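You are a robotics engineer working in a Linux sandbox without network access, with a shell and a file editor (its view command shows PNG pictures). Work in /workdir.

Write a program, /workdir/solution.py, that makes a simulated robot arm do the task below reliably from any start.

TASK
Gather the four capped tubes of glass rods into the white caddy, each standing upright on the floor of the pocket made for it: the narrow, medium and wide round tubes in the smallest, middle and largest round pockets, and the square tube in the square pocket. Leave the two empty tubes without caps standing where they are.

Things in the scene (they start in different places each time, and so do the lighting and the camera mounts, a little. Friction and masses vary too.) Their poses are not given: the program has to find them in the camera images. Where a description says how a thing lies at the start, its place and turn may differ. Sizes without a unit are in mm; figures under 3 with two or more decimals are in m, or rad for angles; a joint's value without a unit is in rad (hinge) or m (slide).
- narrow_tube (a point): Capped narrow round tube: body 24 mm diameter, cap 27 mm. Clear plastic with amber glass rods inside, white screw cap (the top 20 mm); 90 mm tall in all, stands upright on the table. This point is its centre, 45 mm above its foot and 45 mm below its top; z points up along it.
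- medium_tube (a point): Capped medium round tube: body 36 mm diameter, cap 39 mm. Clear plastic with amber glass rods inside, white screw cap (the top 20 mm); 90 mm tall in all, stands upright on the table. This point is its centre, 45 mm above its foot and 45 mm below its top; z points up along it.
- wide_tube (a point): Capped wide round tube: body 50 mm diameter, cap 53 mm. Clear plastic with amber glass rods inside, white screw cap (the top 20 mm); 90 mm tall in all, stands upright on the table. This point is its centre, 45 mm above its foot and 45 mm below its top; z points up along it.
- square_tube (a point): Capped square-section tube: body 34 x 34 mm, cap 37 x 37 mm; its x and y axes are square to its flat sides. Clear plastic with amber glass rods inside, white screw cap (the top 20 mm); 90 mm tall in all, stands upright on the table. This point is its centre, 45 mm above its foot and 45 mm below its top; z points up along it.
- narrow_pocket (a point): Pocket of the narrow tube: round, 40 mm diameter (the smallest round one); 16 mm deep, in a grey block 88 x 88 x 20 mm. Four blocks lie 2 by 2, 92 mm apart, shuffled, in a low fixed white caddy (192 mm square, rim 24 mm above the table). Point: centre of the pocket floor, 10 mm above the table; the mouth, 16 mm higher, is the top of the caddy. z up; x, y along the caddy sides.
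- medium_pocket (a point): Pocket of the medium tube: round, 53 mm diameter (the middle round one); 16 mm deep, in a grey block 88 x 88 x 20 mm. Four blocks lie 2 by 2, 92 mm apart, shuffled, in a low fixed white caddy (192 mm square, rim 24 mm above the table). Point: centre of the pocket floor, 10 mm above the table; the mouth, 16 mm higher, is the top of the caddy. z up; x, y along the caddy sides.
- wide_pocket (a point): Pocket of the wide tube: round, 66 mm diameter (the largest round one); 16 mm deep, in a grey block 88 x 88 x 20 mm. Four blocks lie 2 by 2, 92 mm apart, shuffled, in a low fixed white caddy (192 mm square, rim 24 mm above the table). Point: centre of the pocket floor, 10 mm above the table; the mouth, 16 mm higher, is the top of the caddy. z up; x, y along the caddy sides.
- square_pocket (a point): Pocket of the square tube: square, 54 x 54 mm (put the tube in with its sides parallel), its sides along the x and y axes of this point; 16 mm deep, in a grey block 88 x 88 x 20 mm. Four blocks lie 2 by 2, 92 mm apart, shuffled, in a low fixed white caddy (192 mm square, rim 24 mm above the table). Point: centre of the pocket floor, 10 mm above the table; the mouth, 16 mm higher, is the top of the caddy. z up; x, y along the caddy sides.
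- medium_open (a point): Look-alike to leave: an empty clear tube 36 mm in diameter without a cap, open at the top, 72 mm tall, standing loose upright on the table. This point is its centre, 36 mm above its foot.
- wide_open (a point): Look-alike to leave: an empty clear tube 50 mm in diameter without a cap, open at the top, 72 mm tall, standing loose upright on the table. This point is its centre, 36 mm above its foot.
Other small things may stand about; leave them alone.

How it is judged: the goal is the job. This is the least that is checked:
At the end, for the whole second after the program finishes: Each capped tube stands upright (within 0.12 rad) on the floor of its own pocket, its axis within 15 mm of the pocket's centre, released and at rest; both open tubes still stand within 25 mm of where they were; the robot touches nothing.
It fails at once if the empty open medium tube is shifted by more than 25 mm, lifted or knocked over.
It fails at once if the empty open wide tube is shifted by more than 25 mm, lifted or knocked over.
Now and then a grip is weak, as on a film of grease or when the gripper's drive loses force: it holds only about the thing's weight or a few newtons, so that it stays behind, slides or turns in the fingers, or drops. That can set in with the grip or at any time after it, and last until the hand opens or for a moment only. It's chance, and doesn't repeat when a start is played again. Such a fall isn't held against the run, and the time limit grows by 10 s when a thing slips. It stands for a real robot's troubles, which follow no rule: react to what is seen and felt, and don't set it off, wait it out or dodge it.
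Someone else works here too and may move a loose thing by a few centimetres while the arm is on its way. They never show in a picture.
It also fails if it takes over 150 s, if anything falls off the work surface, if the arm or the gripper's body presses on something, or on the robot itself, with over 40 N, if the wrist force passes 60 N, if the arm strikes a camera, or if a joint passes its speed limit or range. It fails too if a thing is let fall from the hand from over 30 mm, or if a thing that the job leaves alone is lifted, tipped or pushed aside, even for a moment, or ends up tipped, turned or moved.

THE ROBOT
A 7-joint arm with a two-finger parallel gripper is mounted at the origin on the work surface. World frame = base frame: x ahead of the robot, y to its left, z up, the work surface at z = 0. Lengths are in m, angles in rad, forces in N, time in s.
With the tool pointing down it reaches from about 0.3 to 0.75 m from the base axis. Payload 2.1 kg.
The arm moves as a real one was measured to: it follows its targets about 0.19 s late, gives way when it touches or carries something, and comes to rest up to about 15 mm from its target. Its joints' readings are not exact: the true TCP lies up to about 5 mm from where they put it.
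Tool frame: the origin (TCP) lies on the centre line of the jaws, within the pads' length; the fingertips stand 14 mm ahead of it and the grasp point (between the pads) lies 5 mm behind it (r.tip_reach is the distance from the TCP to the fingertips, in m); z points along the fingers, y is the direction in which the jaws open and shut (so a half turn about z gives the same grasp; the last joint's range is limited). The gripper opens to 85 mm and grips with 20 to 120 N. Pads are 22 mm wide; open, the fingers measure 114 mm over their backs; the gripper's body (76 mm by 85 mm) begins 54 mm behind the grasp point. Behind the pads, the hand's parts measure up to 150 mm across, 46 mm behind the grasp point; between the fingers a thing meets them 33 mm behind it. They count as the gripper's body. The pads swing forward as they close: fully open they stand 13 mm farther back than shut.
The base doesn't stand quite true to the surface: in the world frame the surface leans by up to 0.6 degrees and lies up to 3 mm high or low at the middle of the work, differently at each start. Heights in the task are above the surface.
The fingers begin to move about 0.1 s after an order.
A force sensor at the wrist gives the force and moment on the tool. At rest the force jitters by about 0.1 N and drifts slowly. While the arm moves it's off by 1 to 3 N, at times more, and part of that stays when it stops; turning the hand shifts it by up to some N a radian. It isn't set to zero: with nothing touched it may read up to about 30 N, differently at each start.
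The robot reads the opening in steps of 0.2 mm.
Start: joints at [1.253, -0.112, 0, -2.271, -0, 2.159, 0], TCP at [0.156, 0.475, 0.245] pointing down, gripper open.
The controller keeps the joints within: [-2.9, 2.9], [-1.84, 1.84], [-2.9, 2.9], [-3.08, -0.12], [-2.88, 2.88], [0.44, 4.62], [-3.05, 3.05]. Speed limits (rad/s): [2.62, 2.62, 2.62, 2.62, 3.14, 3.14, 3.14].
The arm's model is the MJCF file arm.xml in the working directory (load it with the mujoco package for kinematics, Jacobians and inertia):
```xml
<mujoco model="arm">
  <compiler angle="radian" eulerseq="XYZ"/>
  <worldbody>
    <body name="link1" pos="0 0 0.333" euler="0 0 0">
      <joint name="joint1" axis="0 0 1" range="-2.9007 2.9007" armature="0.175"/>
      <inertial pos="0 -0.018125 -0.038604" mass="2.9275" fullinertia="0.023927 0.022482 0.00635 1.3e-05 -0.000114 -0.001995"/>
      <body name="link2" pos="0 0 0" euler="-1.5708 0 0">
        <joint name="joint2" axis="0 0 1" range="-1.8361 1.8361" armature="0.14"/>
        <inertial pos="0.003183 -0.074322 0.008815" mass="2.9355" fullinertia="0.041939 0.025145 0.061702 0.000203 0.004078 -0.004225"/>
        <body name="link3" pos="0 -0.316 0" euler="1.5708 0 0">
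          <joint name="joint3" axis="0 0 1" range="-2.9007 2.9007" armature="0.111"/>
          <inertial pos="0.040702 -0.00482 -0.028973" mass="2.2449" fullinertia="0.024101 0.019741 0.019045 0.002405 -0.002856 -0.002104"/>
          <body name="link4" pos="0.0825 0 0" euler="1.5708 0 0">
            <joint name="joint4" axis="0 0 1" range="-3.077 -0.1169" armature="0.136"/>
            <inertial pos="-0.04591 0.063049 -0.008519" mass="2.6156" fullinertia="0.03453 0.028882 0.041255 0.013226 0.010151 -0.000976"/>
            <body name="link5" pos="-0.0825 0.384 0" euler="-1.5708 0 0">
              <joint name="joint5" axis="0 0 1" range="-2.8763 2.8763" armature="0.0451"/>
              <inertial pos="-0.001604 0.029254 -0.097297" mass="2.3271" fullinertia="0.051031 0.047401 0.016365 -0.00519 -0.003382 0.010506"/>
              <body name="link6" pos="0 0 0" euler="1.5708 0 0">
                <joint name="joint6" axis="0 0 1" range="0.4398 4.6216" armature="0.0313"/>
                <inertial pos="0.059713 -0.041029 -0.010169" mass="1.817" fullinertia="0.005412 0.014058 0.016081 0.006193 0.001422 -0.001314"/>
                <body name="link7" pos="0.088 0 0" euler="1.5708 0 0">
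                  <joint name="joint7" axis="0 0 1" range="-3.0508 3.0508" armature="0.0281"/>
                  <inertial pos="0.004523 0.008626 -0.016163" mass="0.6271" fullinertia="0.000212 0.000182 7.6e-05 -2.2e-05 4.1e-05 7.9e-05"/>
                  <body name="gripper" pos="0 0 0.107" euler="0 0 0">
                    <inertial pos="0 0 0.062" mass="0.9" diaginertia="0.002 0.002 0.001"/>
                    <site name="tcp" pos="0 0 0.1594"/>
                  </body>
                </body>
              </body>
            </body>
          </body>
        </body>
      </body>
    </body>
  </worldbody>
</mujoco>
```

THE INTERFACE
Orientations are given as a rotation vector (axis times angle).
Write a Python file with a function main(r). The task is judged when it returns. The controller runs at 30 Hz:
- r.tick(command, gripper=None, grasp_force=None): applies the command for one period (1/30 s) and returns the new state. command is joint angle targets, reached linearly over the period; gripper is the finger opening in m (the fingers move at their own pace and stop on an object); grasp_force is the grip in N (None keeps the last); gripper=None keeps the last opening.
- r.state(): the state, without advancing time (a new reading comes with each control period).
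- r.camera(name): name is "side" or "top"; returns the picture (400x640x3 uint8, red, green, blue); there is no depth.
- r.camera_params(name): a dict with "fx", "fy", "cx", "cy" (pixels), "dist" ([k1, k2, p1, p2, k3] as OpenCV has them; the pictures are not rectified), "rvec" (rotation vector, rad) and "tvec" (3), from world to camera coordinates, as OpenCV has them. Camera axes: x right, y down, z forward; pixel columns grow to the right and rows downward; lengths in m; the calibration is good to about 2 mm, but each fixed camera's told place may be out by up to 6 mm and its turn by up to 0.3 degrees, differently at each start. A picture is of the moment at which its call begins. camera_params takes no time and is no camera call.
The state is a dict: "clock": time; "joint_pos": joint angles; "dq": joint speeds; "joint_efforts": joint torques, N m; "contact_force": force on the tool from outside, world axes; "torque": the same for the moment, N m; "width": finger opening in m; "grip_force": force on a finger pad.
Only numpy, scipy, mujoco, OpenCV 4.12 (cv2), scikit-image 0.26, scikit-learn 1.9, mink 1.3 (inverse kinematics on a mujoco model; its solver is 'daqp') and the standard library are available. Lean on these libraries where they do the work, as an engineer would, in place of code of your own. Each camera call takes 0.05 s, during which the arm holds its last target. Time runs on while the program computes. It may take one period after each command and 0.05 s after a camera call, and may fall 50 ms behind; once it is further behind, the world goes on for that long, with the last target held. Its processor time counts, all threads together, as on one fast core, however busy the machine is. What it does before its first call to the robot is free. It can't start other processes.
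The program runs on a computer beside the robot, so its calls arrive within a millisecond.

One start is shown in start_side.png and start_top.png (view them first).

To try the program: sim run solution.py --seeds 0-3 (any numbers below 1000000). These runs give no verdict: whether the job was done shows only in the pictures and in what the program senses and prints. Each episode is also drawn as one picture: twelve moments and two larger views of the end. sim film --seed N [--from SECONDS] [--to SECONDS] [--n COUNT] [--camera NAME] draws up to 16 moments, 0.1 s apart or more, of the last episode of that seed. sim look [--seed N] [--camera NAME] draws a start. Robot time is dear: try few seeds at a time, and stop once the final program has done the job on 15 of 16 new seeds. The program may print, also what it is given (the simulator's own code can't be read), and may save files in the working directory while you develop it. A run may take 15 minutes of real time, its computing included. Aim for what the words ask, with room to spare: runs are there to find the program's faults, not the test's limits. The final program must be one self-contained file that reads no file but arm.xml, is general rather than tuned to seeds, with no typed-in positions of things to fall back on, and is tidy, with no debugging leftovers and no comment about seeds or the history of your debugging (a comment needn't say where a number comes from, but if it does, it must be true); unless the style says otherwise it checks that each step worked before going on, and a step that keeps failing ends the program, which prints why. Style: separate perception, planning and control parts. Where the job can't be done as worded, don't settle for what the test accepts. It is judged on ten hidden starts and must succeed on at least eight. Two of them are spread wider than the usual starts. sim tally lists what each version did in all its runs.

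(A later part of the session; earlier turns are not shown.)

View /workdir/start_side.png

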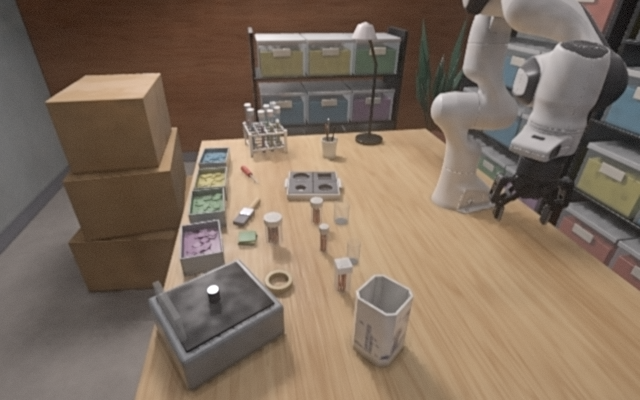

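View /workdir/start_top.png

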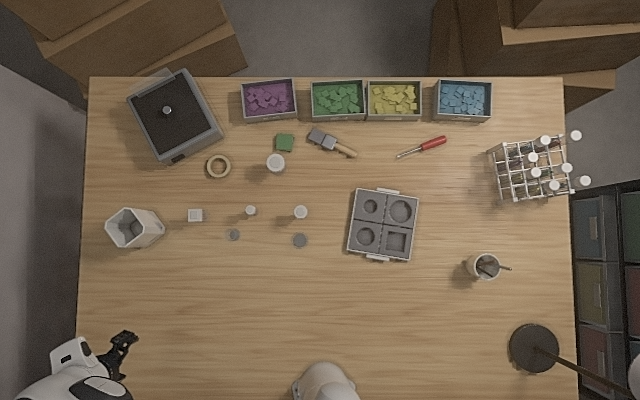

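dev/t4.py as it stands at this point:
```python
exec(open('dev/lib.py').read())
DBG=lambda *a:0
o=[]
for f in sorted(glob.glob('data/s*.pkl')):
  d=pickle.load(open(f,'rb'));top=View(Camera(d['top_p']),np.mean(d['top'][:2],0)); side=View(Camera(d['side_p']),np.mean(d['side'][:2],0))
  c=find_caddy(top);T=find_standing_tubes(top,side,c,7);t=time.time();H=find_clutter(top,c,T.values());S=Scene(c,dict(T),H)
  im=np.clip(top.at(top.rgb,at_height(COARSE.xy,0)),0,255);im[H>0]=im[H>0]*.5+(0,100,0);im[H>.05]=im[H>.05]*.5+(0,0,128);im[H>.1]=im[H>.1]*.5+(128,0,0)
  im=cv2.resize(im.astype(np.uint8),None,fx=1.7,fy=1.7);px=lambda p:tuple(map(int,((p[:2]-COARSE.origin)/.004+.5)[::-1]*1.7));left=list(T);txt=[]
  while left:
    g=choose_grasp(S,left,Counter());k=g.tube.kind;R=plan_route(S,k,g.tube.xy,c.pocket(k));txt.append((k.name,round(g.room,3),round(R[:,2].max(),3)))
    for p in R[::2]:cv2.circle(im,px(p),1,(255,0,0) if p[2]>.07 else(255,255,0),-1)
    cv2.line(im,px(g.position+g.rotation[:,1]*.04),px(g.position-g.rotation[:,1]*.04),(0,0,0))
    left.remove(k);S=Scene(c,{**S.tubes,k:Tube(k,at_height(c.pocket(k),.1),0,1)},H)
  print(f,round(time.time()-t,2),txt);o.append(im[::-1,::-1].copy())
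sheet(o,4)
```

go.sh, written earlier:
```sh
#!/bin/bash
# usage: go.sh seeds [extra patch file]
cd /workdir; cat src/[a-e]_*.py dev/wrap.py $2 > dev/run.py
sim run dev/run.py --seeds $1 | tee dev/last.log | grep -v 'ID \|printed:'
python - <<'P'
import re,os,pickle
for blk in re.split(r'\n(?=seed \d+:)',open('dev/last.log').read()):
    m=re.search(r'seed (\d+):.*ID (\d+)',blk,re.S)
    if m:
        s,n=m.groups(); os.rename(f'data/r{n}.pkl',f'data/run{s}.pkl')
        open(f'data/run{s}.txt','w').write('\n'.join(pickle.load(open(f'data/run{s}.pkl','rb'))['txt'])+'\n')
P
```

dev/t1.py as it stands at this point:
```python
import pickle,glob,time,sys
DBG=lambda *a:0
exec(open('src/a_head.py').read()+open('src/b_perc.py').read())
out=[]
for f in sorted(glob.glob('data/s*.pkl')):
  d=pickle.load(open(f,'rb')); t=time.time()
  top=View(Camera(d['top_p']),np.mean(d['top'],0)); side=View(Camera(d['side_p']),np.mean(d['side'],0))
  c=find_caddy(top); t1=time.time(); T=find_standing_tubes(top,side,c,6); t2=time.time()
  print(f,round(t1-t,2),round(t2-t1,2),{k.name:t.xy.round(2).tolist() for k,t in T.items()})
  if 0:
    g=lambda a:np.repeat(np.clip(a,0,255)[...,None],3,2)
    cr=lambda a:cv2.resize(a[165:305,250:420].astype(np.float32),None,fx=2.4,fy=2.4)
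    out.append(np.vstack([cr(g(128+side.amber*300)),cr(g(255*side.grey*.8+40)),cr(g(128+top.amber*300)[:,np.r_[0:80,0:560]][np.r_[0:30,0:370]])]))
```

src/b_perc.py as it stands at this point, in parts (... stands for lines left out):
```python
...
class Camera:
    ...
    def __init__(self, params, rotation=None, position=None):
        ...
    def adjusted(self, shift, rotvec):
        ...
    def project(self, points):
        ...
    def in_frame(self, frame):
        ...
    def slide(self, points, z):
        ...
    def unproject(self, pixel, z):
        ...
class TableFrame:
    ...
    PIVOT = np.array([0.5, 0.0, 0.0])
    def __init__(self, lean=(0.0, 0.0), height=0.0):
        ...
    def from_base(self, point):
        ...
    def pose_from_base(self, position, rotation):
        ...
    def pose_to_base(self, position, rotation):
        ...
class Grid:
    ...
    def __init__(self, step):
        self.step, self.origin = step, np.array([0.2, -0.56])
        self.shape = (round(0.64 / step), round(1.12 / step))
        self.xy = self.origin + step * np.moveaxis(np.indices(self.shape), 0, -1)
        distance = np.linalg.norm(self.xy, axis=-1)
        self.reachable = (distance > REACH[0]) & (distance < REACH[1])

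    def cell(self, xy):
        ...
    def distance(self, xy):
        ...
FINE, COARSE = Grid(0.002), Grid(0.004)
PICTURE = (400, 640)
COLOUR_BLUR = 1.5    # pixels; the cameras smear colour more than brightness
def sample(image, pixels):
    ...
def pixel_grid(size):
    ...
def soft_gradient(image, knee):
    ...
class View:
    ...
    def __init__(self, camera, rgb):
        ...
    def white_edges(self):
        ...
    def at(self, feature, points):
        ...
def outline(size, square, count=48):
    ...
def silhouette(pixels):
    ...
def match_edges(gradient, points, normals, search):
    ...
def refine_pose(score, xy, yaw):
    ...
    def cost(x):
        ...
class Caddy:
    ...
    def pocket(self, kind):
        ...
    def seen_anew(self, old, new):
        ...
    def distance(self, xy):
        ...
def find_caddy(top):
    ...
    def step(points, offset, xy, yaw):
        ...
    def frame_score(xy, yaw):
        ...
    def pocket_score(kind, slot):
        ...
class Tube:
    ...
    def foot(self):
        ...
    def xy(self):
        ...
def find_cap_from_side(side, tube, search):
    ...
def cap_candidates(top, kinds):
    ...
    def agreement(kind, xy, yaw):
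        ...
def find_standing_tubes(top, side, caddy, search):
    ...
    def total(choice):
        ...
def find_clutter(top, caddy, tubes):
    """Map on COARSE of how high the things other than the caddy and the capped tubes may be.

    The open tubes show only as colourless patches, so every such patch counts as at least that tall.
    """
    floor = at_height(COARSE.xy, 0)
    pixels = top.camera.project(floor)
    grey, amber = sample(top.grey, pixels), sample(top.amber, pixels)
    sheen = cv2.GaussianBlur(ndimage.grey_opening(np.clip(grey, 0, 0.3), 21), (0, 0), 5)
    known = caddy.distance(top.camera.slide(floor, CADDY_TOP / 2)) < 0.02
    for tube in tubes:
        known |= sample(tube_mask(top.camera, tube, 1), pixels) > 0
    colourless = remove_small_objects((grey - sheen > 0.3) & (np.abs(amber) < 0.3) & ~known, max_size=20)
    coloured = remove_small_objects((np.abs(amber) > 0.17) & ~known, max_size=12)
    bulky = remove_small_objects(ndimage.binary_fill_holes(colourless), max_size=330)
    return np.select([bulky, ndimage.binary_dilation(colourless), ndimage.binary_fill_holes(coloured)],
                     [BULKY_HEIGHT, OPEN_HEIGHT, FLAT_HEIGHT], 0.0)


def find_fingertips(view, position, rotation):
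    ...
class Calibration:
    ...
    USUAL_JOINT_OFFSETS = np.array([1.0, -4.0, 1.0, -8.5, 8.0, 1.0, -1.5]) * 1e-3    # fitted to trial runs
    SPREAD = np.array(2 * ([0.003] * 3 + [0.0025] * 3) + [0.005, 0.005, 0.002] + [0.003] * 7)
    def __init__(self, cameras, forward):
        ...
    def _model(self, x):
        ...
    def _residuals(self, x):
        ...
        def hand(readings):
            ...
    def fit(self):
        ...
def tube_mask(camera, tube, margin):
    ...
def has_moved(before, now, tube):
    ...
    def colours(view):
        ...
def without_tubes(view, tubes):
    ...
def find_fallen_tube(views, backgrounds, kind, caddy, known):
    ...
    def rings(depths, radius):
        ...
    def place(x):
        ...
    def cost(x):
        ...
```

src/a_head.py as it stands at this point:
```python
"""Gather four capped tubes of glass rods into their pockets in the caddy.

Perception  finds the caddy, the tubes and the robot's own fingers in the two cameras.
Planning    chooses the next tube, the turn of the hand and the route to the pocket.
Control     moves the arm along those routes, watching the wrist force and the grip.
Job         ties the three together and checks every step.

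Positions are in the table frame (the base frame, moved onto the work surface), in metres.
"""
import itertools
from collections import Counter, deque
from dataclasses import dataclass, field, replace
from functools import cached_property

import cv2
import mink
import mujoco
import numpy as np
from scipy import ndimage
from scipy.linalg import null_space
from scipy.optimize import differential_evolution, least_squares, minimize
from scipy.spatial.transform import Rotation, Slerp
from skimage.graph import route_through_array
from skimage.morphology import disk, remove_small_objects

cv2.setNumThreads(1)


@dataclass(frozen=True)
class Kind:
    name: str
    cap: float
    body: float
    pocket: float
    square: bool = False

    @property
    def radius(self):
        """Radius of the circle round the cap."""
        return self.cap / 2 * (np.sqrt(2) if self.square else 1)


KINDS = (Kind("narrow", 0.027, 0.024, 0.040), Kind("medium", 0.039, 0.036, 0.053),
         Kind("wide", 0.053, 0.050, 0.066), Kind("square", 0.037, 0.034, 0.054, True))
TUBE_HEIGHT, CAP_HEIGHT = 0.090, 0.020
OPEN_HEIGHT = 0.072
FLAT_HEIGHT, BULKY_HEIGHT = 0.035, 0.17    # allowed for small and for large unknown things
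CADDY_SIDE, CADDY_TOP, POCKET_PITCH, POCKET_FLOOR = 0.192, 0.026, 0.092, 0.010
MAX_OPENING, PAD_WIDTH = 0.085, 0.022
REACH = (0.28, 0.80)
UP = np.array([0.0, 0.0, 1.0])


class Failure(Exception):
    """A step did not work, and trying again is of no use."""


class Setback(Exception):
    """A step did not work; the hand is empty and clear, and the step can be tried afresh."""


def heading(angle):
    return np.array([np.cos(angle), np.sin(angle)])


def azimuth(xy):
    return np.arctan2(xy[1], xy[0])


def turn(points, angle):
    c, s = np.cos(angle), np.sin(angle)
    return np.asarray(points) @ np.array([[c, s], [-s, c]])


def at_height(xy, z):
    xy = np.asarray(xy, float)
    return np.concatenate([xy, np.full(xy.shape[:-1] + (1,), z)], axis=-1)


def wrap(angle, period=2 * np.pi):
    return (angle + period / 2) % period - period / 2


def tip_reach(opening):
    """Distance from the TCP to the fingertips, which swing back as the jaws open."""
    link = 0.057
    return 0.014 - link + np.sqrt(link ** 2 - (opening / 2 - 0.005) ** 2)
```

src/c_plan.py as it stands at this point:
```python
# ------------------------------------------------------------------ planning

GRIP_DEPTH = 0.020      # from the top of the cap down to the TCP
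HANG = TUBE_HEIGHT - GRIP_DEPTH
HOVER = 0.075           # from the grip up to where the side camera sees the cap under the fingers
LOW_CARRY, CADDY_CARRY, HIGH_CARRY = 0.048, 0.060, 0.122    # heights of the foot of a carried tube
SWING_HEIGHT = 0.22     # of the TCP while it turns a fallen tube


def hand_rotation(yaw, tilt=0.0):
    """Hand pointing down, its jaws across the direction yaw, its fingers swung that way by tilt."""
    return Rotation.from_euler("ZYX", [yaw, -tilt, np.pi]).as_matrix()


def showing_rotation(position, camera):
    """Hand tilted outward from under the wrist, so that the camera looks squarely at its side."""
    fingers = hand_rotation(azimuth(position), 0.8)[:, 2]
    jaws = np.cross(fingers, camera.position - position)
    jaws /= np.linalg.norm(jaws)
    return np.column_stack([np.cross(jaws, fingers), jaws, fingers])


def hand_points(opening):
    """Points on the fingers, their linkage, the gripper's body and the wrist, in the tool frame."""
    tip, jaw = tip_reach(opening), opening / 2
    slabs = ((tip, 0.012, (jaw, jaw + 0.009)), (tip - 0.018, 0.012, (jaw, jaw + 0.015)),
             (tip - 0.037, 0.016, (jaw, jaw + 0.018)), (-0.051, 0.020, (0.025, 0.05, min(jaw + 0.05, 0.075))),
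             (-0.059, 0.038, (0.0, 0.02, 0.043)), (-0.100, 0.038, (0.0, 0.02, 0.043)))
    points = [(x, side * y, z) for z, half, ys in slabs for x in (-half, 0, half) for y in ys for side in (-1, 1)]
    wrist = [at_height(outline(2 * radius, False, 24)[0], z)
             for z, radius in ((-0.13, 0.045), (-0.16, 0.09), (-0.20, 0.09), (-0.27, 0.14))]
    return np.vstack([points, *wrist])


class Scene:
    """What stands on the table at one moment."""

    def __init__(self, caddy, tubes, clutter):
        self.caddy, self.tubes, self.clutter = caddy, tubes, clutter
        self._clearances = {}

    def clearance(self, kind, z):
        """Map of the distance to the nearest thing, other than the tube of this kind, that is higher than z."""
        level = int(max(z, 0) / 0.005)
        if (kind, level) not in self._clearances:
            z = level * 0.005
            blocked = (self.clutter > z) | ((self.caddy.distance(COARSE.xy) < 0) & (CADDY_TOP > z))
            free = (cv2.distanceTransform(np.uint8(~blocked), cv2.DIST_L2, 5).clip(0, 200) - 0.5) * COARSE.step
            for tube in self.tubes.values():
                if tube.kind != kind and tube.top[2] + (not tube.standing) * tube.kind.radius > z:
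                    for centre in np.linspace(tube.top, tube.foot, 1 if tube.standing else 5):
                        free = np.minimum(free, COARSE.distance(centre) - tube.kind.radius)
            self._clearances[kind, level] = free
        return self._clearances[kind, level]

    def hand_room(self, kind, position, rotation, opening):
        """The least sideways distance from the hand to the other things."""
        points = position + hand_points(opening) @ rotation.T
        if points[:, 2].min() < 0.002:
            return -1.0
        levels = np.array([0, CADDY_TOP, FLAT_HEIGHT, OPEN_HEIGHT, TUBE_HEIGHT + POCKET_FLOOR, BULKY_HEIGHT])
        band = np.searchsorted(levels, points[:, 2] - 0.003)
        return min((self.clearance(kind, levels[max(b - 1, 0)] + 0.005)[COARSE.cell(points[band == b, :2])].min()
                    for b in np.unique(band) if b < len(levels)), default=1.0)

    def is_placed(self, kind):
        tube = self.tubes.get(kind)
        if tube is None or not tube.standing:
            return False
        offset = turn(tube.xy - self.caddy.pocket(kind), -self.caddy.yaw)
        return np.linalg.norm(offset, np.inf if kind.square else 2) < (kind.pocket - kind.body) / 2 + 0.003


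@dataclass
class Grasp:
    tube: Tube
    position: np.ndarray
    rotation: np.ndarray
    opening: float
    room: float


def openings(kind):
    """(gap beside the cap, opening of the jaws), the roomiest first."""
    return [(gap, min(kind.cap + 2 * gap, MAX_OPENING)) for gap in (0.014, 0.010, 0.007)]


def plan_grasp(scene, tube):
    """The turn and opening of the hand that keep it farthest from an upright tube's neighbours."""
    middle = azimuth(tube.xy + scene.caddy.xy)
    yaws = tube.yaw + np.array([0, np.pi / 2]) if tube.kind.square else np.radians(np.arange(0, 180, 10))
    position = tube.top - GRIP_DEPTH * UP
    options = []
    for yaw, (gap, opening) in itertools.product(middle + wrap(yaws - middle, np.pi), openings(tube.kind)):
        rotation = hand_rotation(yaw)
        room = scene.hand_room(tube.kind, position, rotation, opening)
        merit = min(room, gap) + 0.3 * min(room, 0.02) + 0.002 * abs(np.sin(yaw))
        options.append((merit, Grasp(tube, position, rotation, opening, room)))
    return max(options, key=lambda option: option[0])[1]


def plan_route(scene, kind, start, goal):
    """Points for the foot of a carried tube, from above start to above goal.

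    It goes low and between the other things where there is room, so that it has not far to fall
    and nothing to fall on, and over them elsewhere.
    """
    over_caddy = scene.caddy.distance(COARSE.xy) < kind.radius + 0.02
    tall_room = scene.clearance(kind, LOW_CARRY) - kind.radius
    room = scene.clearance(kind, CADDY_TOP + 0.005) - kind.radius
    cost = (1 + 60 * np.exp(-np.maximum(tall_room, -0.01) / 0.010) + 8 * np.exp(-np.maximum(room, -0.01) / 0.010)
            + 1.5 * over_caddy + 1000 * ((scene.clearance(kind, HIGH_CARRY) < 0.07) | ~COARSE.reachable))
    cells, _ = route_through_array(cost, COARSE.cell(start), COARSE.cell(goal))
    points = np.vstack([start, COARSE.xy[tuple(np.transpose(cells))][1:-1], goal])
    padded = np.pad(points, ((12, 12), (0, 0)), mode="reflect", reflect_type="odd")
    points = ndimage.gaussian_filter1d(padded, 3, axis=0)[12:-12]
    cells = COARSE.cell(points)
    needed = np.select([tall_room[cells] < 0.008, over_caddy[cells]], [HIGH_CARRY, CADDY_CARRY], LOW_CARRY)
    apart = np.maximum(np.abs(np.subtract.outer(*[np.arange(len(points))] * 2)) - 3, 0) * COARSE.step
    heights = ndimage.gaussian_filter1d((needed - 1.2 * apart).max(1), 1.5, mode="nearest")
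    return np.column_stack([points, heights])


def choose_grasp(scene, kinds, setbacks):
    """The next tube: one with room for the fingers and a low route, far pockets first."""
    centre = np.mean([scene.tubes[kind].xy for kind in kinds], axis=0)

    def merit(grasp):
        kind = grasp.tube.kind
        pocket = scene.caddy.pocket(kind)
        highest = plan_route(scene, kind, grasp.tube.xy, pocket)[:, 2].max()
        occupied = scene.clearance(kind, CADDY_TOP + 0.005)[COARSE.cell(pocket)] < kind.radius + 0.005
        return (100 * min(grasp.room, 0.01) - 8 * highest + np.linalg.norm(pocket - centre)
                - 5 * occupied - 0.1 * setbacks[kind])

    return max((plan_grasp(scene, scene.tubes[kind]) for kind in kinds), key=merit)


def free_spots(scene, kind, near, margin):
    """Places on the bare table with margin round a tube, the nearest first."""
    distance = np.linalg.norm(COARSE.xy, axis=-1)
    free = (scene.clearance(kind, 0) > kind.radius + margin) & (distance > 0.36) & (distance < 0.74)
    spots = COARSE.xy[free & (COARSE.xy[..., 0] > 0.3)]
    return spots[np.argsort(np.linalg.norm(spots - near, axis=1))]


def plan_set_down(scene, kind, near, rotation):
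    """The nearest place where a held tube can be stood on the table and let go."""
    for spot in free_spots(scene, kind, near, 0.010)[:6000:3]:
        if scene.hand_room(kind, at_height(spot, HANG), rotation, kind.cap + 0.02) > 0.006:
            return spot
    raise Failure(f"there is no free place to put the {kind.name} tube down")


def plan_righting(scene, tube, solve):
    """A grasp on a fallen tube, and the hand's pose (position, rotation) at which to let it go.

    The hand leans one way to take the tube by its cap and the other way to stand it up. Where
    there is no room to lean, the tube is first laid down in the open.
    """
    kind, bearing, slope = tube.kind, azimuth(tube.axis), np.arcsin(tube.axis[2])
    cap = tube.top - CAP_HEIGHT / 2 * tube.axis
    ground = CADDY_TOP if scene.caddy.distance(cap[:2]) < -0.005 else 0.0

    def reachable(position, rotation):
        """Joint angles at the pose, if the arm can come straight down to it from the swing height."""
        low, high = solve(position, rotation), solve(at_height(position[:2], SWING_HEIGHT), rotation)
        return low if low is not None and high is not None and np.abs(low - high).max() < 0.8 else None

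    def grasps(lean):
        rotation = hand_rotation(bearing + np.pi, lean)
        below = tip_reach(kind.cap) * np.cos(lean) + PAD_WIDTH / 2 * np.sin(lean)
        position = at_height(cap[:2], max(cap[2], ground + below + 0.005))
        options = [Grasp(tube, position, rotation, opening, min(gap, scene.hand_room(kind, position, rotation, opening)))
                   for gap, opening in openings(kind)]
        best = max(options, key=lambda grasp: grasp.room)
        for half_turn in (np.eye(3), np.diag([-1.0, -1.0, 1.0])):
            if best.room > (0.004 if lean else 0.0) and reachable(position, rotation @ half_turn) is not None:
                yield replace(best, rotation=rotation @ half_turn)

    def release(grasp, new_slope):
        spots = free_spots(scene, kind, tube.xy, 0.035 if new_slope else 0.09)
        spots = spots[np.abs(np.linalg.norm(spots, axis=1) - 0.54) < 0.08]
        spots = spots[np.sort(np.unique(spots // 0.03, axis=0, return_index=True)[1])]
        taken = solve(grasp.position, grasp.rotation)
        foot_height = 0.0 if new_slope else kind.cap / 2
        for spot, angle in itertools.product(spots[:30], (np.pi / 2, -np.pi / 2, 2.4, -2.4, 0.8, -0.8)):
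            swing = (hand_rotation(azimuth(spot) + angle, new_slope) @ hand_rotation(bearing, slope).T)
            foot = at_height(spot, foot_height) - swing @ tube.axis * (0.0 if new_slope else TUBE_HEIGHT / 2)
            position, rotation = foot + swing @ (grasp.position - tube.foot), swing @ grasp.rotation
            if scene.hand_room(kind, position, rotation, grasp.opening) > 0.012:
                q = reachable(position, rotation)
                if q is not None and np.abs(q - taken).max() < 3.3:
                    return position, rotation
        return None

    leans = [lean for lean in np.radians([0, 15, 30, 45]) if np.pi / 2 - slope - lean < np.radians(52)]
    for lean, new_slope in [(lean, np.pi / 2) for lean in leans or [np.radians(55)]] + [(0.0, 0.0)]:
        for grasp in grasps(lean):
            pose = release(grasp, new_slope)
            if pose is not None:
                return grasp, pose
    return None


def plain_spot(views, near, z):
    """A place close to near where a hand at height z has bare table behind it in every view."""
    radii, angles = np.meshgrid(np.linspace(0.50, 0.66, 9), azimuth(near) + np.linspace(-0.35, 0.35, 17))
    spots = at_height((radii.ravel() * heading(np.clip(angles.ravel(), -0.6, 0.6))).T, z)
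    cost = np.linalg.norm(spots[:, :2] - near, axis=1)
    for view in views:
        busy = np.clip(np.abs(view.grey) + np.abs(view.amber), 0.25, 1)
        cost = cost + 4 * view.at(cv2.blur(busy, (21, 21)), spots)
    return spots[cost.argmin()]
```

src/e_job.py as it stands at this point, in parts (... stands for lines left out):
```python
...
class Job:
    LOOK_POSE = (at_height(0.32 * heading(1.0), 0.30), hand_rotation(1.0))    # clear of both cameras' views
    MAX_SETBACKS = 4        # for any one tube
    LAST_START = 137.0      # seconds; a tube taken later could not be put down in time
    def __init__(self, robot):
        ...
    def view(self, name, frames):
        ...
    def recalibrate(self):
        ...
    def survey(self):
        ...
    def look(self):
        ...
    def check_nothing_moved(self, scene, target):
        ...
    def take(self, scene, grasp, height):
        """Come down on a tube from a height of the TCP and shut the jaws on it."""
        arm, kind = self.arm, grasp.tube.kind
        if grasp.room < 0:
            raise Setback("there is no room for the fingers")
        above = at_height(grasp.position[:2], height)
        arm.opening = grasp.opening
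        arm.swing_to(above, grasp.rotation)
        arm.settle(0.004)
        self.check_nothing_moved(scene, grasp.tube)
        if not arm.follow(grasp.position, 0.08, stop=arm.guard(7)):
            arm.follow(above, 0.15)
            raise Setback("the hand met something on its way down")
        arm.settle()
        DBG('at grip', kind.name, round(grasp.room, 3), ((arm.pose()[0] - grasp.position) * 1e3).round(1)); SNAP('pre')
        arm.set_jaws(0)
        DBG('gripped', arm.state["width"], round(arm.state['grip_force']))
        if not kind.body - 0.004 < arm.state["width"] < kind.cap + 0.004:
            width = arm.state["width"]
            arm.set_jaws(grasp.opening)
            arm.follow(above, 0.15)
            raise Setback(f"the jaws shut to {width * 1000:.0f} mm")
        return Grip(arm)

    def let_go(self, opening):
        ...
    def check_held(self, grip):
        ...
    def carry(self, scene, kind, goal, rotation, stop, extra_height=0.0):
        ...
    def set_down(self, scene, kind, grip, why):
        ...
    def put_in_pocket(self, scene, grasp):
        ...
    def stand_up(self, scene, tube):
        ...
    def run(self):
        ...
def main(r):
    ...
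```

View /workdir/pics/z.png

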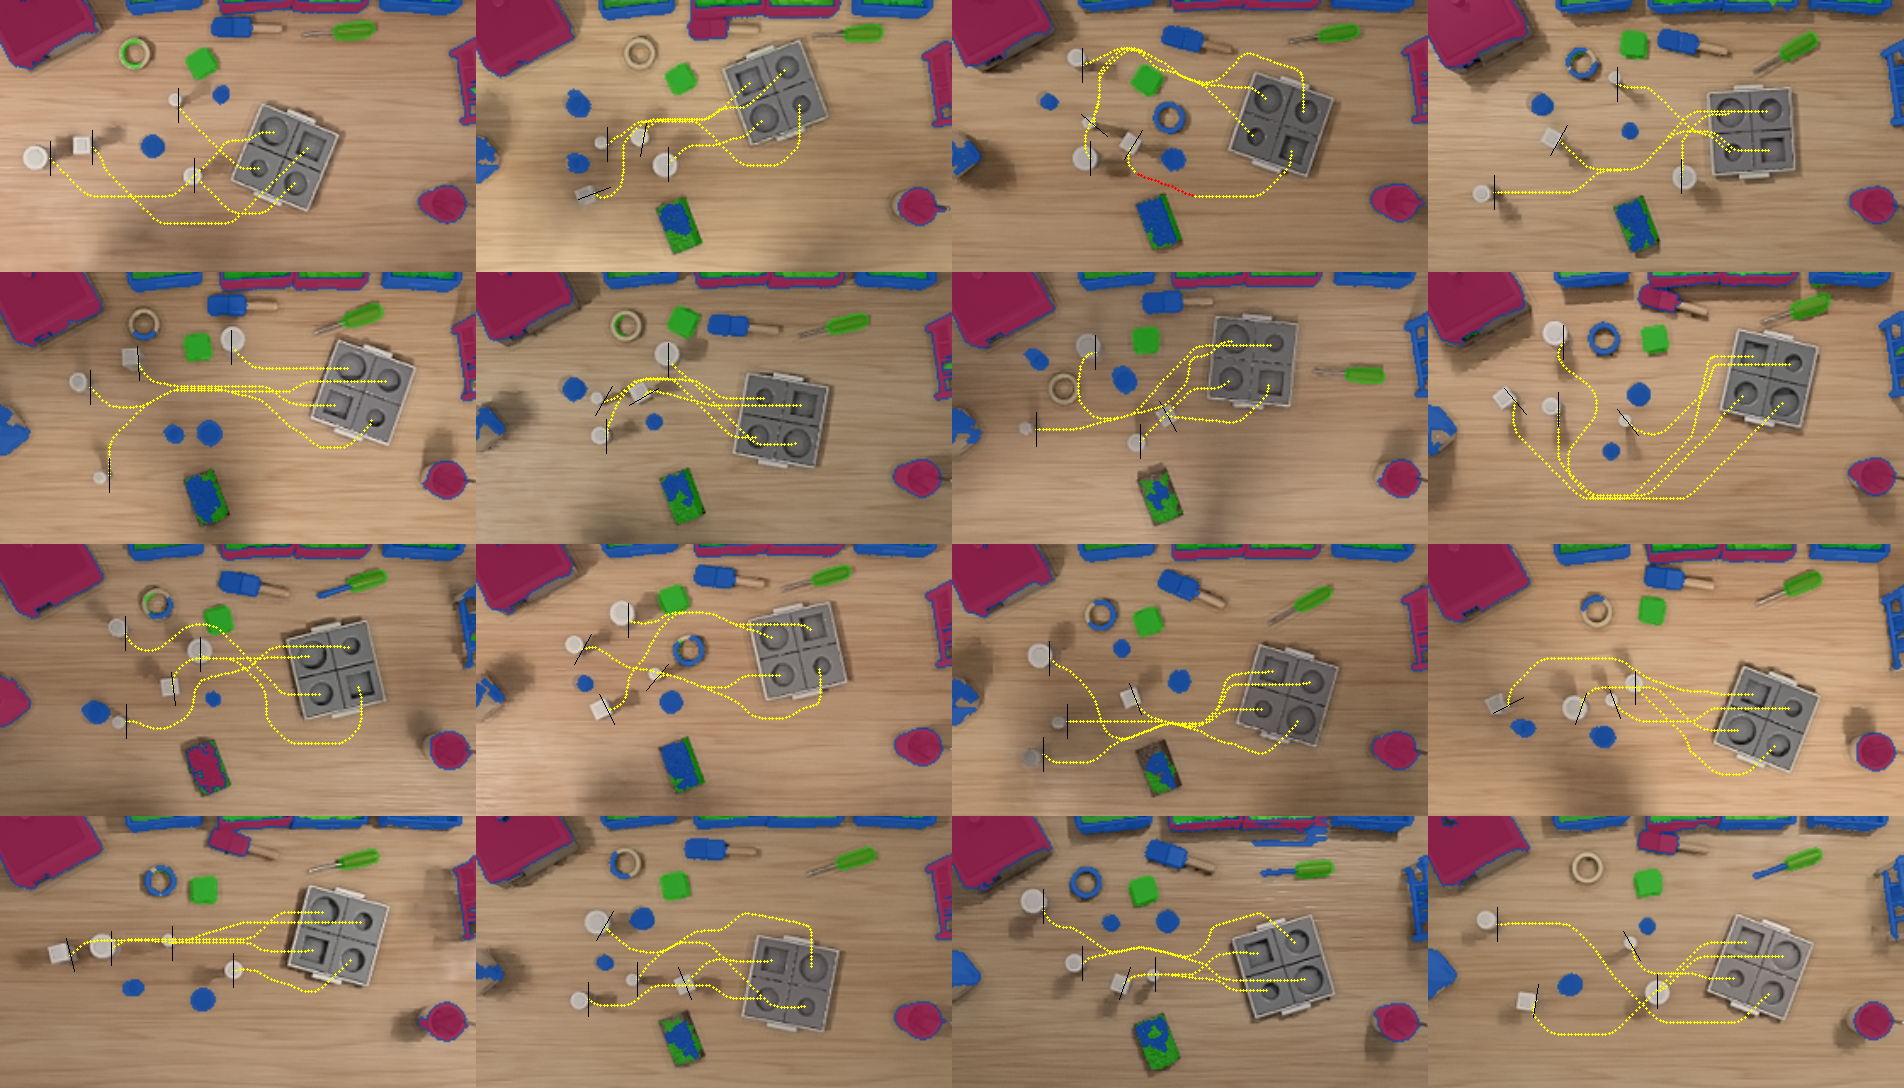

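```bash
cd /workdir; python - <<'E'
s=open('src/b_perc.py').read()
s=s.replace("np.array([0.2, -0.56])","np.array([0.2, -0.62])").replace("round(1.12 / step)","round(1.24 / step)")
s=s.replace("(np.abs(amber) > 0.17) & ~known, max_size=12)","((amber > 0.17) | (amber < -0.09)) & ~known, max_size=12)")
s=s.replace('''    bulky = remove_small_objects(ndimage.binary_fill_holes(colourless), max_size=330)
''','''    bulky = remove_small_objects(ndimage.binary_fill_holes(colourless), max_size=550)
    bulky |= colourless & ~clear_border(colourless)
    bulky = ndimage.binary_dilation(bulky, iterations=8, mask=(grey > 0.2) & ~known)
''')
open('src/b_perc.py','w').write(s)
h=open('src/a_head.py').read().replace("remove_small_objects\n","remove_small_objects\nfrom skimage.segmentation import clear_border\n",1);open('src/a_head.py','w').write(h)
s=open('src/c_plan.py').read()
s=s.replace('''    return max(options, key=lambda option: option[0])[1]
''','''    best = max(options, key=lambda option: option[0])[1]
    if best.room < 0 and scene.clutter.max() > OPEN_HEIGHT:    # the bulky things' height is only a guess
        return plan_grasp(Scene(scene.caddy, scene.tubes, np.minimum(scene.clutter, OPEN_HEIGHT)), tube)
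    return best
''')
open('src/c_plan.py','w').write(s)
s=open('src/e_job.py').read().replace("if grasp.room < 0:","if grasp.room < -0.002:");open('src/e_job.py','w').write(s)
E
python dev/t4.py | cut -c1-130
cat > dev/p_top.py <<'E'

_survey=Job.survey
def _s2(self):
    _survey(self); arm=self.arm
    g=np.random.default_rng(int(abs(self.robot.camera_params('top')['tvec'][0])*1e8))
    scene=self.look(); kind=KINDS[g.integers(4)]; on=g.random()<.5
    grasp=plan_grasp(scene,scene.tubes[kind])
    try: grip=self.take(scene,grasp,grasp.position[2]+HOVER)
    except Setback: return
    spot=self.caddy.xy+g.uniform(-.06,.06,2) if on else free_spots(scene,kind,scene.tubes[kind].xy,.075)[0]
    yaw=azimuth(grasp.rotation[:,0]); tilt=g.choice([-1,1])*(.3 if kind.name=='narrow' else .45 if kind.name!='wide' else .58)*1.15
    arm.shift(.125*UP); R=hand_rotation(yaw+g.uniform(-.6,.6),tilt)
    arm.follow(at_height(spot,.2),.25,R); arm.follow(at_height(spot,.12),.15)
    arm.lower_until_contact(.06,grip.lost); arm.set_jaws(.085); arm.shift(.1*UP); DBG('TOPPLED',kind.name,on)
Job.survey=_s2
_pip=Job.put_in_pocket
class _Done(Failure): pass
def _p2(self,scene,grasp):
    if len(scene.tubes)==4 and all(t.standing for t in scene.tubes.values()): raise _Done('test over: all standing')
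    _pip(self,scene,grasp)
Job.put_in_pocket=_p2
E
dev/go.sh 20-23 dev/p_top.py;  for s in 20 21 22 23; do echo == $s; grep -v 'cand\|caddy\|still' data/run$s.txt | cut -c1-200; done
```

View /workdir/pics/z.png

```text
data/s00.pkl 0.86 [('square', 0.056, 0.06), ('medium', 0.061, 0.06), ('wide', 0.139, 0.06), ('narrow', 0.052, 0.06)]
data/s01.pkl 0.69 [('medium', 0.024, 0.06), ('narrow', 0.031, 0.06), ('square', 0.05, 0.06), ('wide', 0.04, 0.06)]
data/s02.pkl 0.69 [('medium', 0.046, 0.06), ('narrow', 0.021, 0.06), ('wide', 0.063, 0.06), ('square', 0.027, 0.122)]
data/s03.pkl 0.68 [('medium', 0.126, 0.06), ('square', 0.037, 0.06), ('narrow', 0.035, 0.06), ('wide', 0.079, 0.06)]
data/s04.pkl 0.68 [('medium', 0.065, 0.06), ('narrow', 0.129, 0.06), ('wide', 0.026, 0.06), ('square', 0.014, 0.06)]
data/s05.pkl 0.69 [('square', 0.025, 0.06), ('wide', 0.078, 0.06), ('narrow', 0.02, 0.06), ('medium', 0.065, 0.06)]
data/s06.pkl 0.68 [('narrow', 0.102, 0.06), ('square', 0.05, 0.06), ('wide', 0.026, 0.06), ('medium', 0.055, 0.06)]
data/s07.pkl 0.74 [('narrow', 0.02, 0.06), ('wide', 0.051, 0.06), ('square', 0.039, 0.06), ('medium', 0.103, 0.06)]
data/s08.pkl 0.72 [('square', 0.035, 0.06), ('narrow', 0.026, 0.06), ('medium', 0.043, 0.06), ('wide', 0.039, 0.06)]
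data/s09.pkl 0.57 [('narrow', 0.02, 0.06), ('square', 0.018, 0.06), ('medium', 0.02, 0.06), ('wide', 0.074, 0.06)]
data/s10.pkl 0.6 [('medium', 0.034, 0.06), ('wide', 0.081, 0.06), ('square', 0.058, 0.06), ('narrow', 0.158, 0.06)]
data/s11.pkl 0.88 [('narrow', 0.023, 0.06), ('medium', 0.072, 0.06), ('square', 0.033, 0.06), ('wide', 0.027, 0.06)]
data/s12.pkl 0.67 [('narrow', 0.074, 0.06), ('medium', 0.036, 0.06), ('wide', 0.035, 0.06), ('square', 0.098, 0.06)]
data/s13.pkl 0.68 [('wide', 0.021, 0.06), ('narrow', 0.042, 0.06), ('square', 0.044, 0.06), ('medium', 0.035, 0.06)]
data/s14.pkl 0.68 [('wide', 0.026, 0.06), ('medium', 0.057, 0.06), ('narrow', 0.03, 0.06), ('square', 0.062, 0.06)]
data/s15.pkl 0.7 [('wide', 0.056, 0.06), ('medium', 0.041, 0.06), ('square', 0.031, 0.06), ('narrow', 0.021, 0.06)]
seed 20: ran (21.56 s, 1.06 s of it while the program computed)
  peaks (forces smoothed over 0.04 s; joint_speed as a share of its limit): {'wrist_N': 5.44, 'joint_speed': 0.49}; upsets: ['tube_narrow was moved 26 mm at 2.6 s']
    Stopped: test over: all standing
seed 21: ran (36.32 s, 1.43 s of it while the program computed)
  peaks (forces smoothed over 0.04 s; joint_speed as a share of its limit): {'wrist_N': 5.48, 'joint_speed': 0.54}
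    Stopped: test over: all standing
seed 22: ran (39.18 s, 1.2 s of it while the program computed)
  peaks (forces smoothed over 0.04 s; joint_speed as a share of its limit): {'wrist_N': 6.94, 'joint_speed': 0.52}
    Stopped: test over: all standing
seed 23: ran (143.69 s, 2.62 s of it while the program computed)
  peaks (forces smoothed over 0.04 s; joint_speed as a share of its limit): {'wrist_N': 10.4, 'joint_speed': 0.55}; upsets: ['tube_narrow was moved 27 mm at 2.6 s']
    Stopped: time is up; not placed: narrow, medium, wide, square
seed 20 drawn, picture: /workdir/pics/film_47_20.png
seed 21 drawn, picture: /workdir/pics/film_47_21.png
seed 22 drawn, picture: /workdir/pics/film_47_22.png
seed 23 drawn, picture: /workdir/pics/film_47_23.png
4 run
== 20
  3.35 tip top 0.93
  3.40 tip side 0.94
  4.92 tip top 0.94
  4.97 tip side 0.96
  5.04 calib [ 2.2  1.9  0.1 -1.8  0.7  1.  -2.3  0.1 -0.6 -1.  -0.1  1.  -4.8 -1.3 -0.4 -0.1 -0.8 -0.1  0.8 -0.   0.4 -0. ] 6
  7.13 look {'narrow': [-26.6, 372.3], 'medium': [29.6, 235.4], 'wide': [-73.3, 621.1], 'square': [158.5, 400.3]}
 10.41 at grip narrow 0.044 [-0.6 -0.7 -1.8]
 10.89 gripped 0.0259 39
 17.76 TOPPLED narrow True
 20.02 look {'narrow': [-34.9, 37.9], 'medium': [29.8, 235.5], 'wide': [-72.9, 620.9], 'square': [158.5, 400.2]}
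== 21
  3.45 tip top 0.85
  3.50 tip side 0.93
  4.95 tip top 0.97
  5.00 tip side 0.97
  5.05 calib [-0.3 -2.5 -1.2  1.3 -1.8 -1.6  3.7 -0.7  0.2  1.4  3.4 -0.3  0.4  0.9 -0.5  2.2 -0.9  2.2  0.6 -0.9  0.5  0. ] 13
  7.19 look {'narrow': [-81.5, 519.4], 'medium': [-73.7, 561.9], 'wide': [-47.5, 269.3], 'square': [67.0, 228.3]}
 10.69 at grip square 0.07 [-0.9 -0.8 -1.7]
 11.14 gripped 0.03663 41
 17.18 TOPPLED square True
 19.47 fallen square [ 0.518 -0.221  1.332  0.066  0.03 ] 1.09
 19.47 look {'narrow': [-81.5, 519.6], 'medium': [-73.6, 561.9], 'wide': [-48.0, 269.7], 'square': [55.4, 76.4]}
 19.52 righting [ 0.526 -0.187  0.052] [-0.17 -0.69 -0.71] [ 0.564 -0.068  0.08 ] [ 0.08  0.65 -0.75]
 24.13 at grip square 0.014 [-0.7 -0.3 -2.2]
 24.62 gripped 0.036445 43
 30.62 righted [0.  1.  0.7]
 34.87 look {'narrow': [-81.3, 518.4], 'medium': [-73.5, 562.0], 'wide': [-47.4, 269.2], 'square': [94.2, 191.0]}
== 22
  3.37 tip top 0.93
  3.42 tip side 0.96
  4.80 tip top 0.96
  4.85 tip side 0.97
  4.85 calib [ 2.9  0.6 -0.7 -0.4  0.5 -1.9  1.9  0.4  0.   0.6  2.2  0.3  2.8  1.  -2.2 -0.7 -2.1 -0.7  0.   0.2  0.7 -0. ] 8
  6.96 look {'narrow': [50.7, 304.9], 'medium': [226.1, 448.2], 'wide': [-39.2, 691.5], 'square': [-27.8, 410.0]}
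 10.39 at grip wide 0.088 [-0.4 -0.5 -2.5]
 10.88 gripped 0.051984999999999996 42
 18.34 TOPPLED wide True
 21.05 fallen wide [ 0.442 -0.215 -1.619  0.211  0.017] 1.22
 21.05 look {'narrow': [50.7, 305.0], 'medium': [226.2, 448.4], 'square': [-27.5, 409.4], 'wide': [-77.3, 4.2]}
 21.12 righting [ 0.441 -0.249  0.058] [ 0.02  0.5  -0.87] [ 0.448 -0.384  0.08 ] [ 0.48  0.56 -0.67]
 25.83 at grip wide 0.014 [-0.3  0.4 -1.7]
 26.32 gripped 0.051615 42
 33.18 righted [0.8 0.4 9.6]
 37.78 look {'narrow': [50.7, 304.9], 'medium': [226.1, 448.4], 'wide': [-68.4, -133.8], 'square': [-27.2, 408.7]}
== 23
  3.51 tip top 0.92
  3.56 tip side 0.94
  4.91 tip top 0.95
  4.96 tip side 0.96
  4.96 calib [ 1.2  1.5  0.1 -1.  -0.5 -4.   1.4  0.1 -1.  -0.5  1.3  2.4  2.2 -2.7 -0.1 -0.7 -0.2 -0.7 -0.5  0.3  0.   0. ] 10
  7.04 look {'narrow': [115.3, 590.4], 'medium': [-63.1, 365.6], 'wide': [228.9, 597.0], 'square': [94.3, 290.7]}
 10.41 at grip medium 0.027 [-0.5 -0.7 -2. ]
 10.89 gripped 0.037925 40
 17.39 TOPPLED medium True
 19.77 fallen medium [ 0.468 -0.137  1.258 -0.183  0.017] 1.29
 19.77 look {'narrow': [114.6, 591.1], 'wide': [228.9, 597.0], 'square': [94.3, 290.8], 'medium': [-22.7, 138.8]}
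 19.82 righting [ 0.479 -0.104  0.037] [-0.  0. -1.] [ 0.496 -0.025  0.02 ] [ 0.02  0.18 -0.98]
 24.48 at grip medium 0.014 [-0.5 -0.5 -2.6]
 24.96 gripped 0.03737 40
 30.32 righted [ 0.9  0.1 13.7]
 34.62 fallen medium [ 0.493 -0.061  1.4   -0.002  0.   ] 1.02
 34.62 look {'narrow': [115.3, 590.4], 'wide': [228.9, 597.0], 'square': [94.3, 290.7], 'medium': [-3.7, 216.9]}
 34.62 righting [ 0.499 -0.026  0.018] [-0.  0. -1.] [ 0.504 -0.017  0.02 ] [ 0.  0. -1.]
 39.41 at grip medium 0.014 [-0.2 -0.5 -2.4]
 39.89 gripped 0.037925 40
 45.73 righted [ 0.4 -0.2 -2.8]
 49.98 fallen medium [ 0.5   -0.053  1.429  0.     0.   ] 1.0
 49.98 look {'narrow': [115.3, 590.3], 'wide': [228.9, 597.0], 'square': [94.2, 290.8], 'medium': [1.9, 225.4]}
 49.98 righting [ 0.505 -0.018  0.018] [-0.  0. -1.] [ 0.508 -0.017  0.02 ] [-0. -0. -1.]
 54.82 at grip medium 0.014 [-0.2 -0.6 -2.4]
 55.30 gripped 0.037925 40
 61.13 righted [ 0.4 -0.5 -2.6]
 65.42 fallen medium [ 0.505 -0.053  1.423 -0.002  0.   ] 1.01
 65.42 look {'narrow': [115.4, 590.4], 'wide': [228.9, 597.0], 'square': [94.3, 290.8], 'medium': [6.8, 225.5]}
 65.42 righting [ 0.51  -0.018  0.018] [-0.  0. -1.] [ 0.508 -0.017  0.02 ] [ 0.  0. -1.]
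 70.21 at grip medium 0.014 [-0.2 -0.6 -2.4]
 70.69 gripped 0.03811 40
 76.53 righted [ 0.6 -0.3 -2.3]
 80.76 fallen medium [ 0.509 -0.05   1.512 -0.001  0.   ] 1.02
 80.76 look {'narrow': [115.2, 590.5], 'wide': [229.0, 597.0], 'square': [94.2, 290.9], 'medium': [6.7, 228.4]}
 80.83 righting [ 0.511 -0.015  0.018] [-0.  0. -1.] [ 0.508 -0.017  0.02 ] [ 0.  0. -1.]
 85.55 at grip medium 0.014 [-0.1 -0.7 -2.4]
 86.03 gripped 0.03811 40
 91.87 righted [ 0.5 -0.4 -2.7]
 96.12 fallen medium [ 0.505 -0.053  1.4   -0.001  0.   ] 1.01
 96.12 look {'narrow': [114.9, 591.0], 'wide': [229.0, 597.1], 'square': [94.2, 290.8], 'medium': [7.8, 225.3]}
 96.12 righting [ 0.511 -0.018  0.018] [-0.  0. -1.] [ 0.508 -0.017  0.02 ] [ 0.  0. -1.]
100.90 at grip medium 0.014 [-0.2 -0.6 -2.4]
101.38 gripped 0.03811 40
107.22 righted [ 0.6 -0.5 -2.5]
111.47 fallen medium [ 0.505 -0.053  1.419 -0.002  0.   ] 1.01
111.47 look {'narrow': [115.4, 590.4], 'wide': [228.9, 596.9], 'square': [94.3, 290.7], 'medium': [7.4, 225.2]}
111.47 righting [ 0.511 -0.018  0.018] [-0.  0. -1.] [ 0.508 -0.017  0.02 ] [ 0.  0. -1.]
116.25 at grip medium 0.014 [-0.1 -0.6 -2.4]
116.73 gripped 0.03811 39
122.57 righted [ 0.5 -0.3 -2.7]
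126.82 fallen medium [ 0.505 -0.052  1.427 -0.001  0.   ] 1.0
126.82 look {'narrow': [115.1, 590.6], 'wide': [228.9, 597.0], 'square': [94.2, 290.8], 'medium': [6.4, 226.1]}
126.87 righting [ 0.51  -0.017  0.018] [-0.  0. -1.] [ 0.508 -0.017  0.02 ] [ 0.  0. -1.]
131.65 at grip medium 0.014 [-0.1 -0.6 -2.4]
132.13 gripped 0.03811 40
137.97 righted [ 0.6 -0.4 -2.6]
142.22 fallen medium [ 0.505 -0.052  1.419 -0.     0.   ] 1.0
142.22 look {'narrow': [114.7, 591.1], 'wide': [228.9, 597.1], 'square': [94.3, 290.7], 'medium': [6.9, 225.8]}
```

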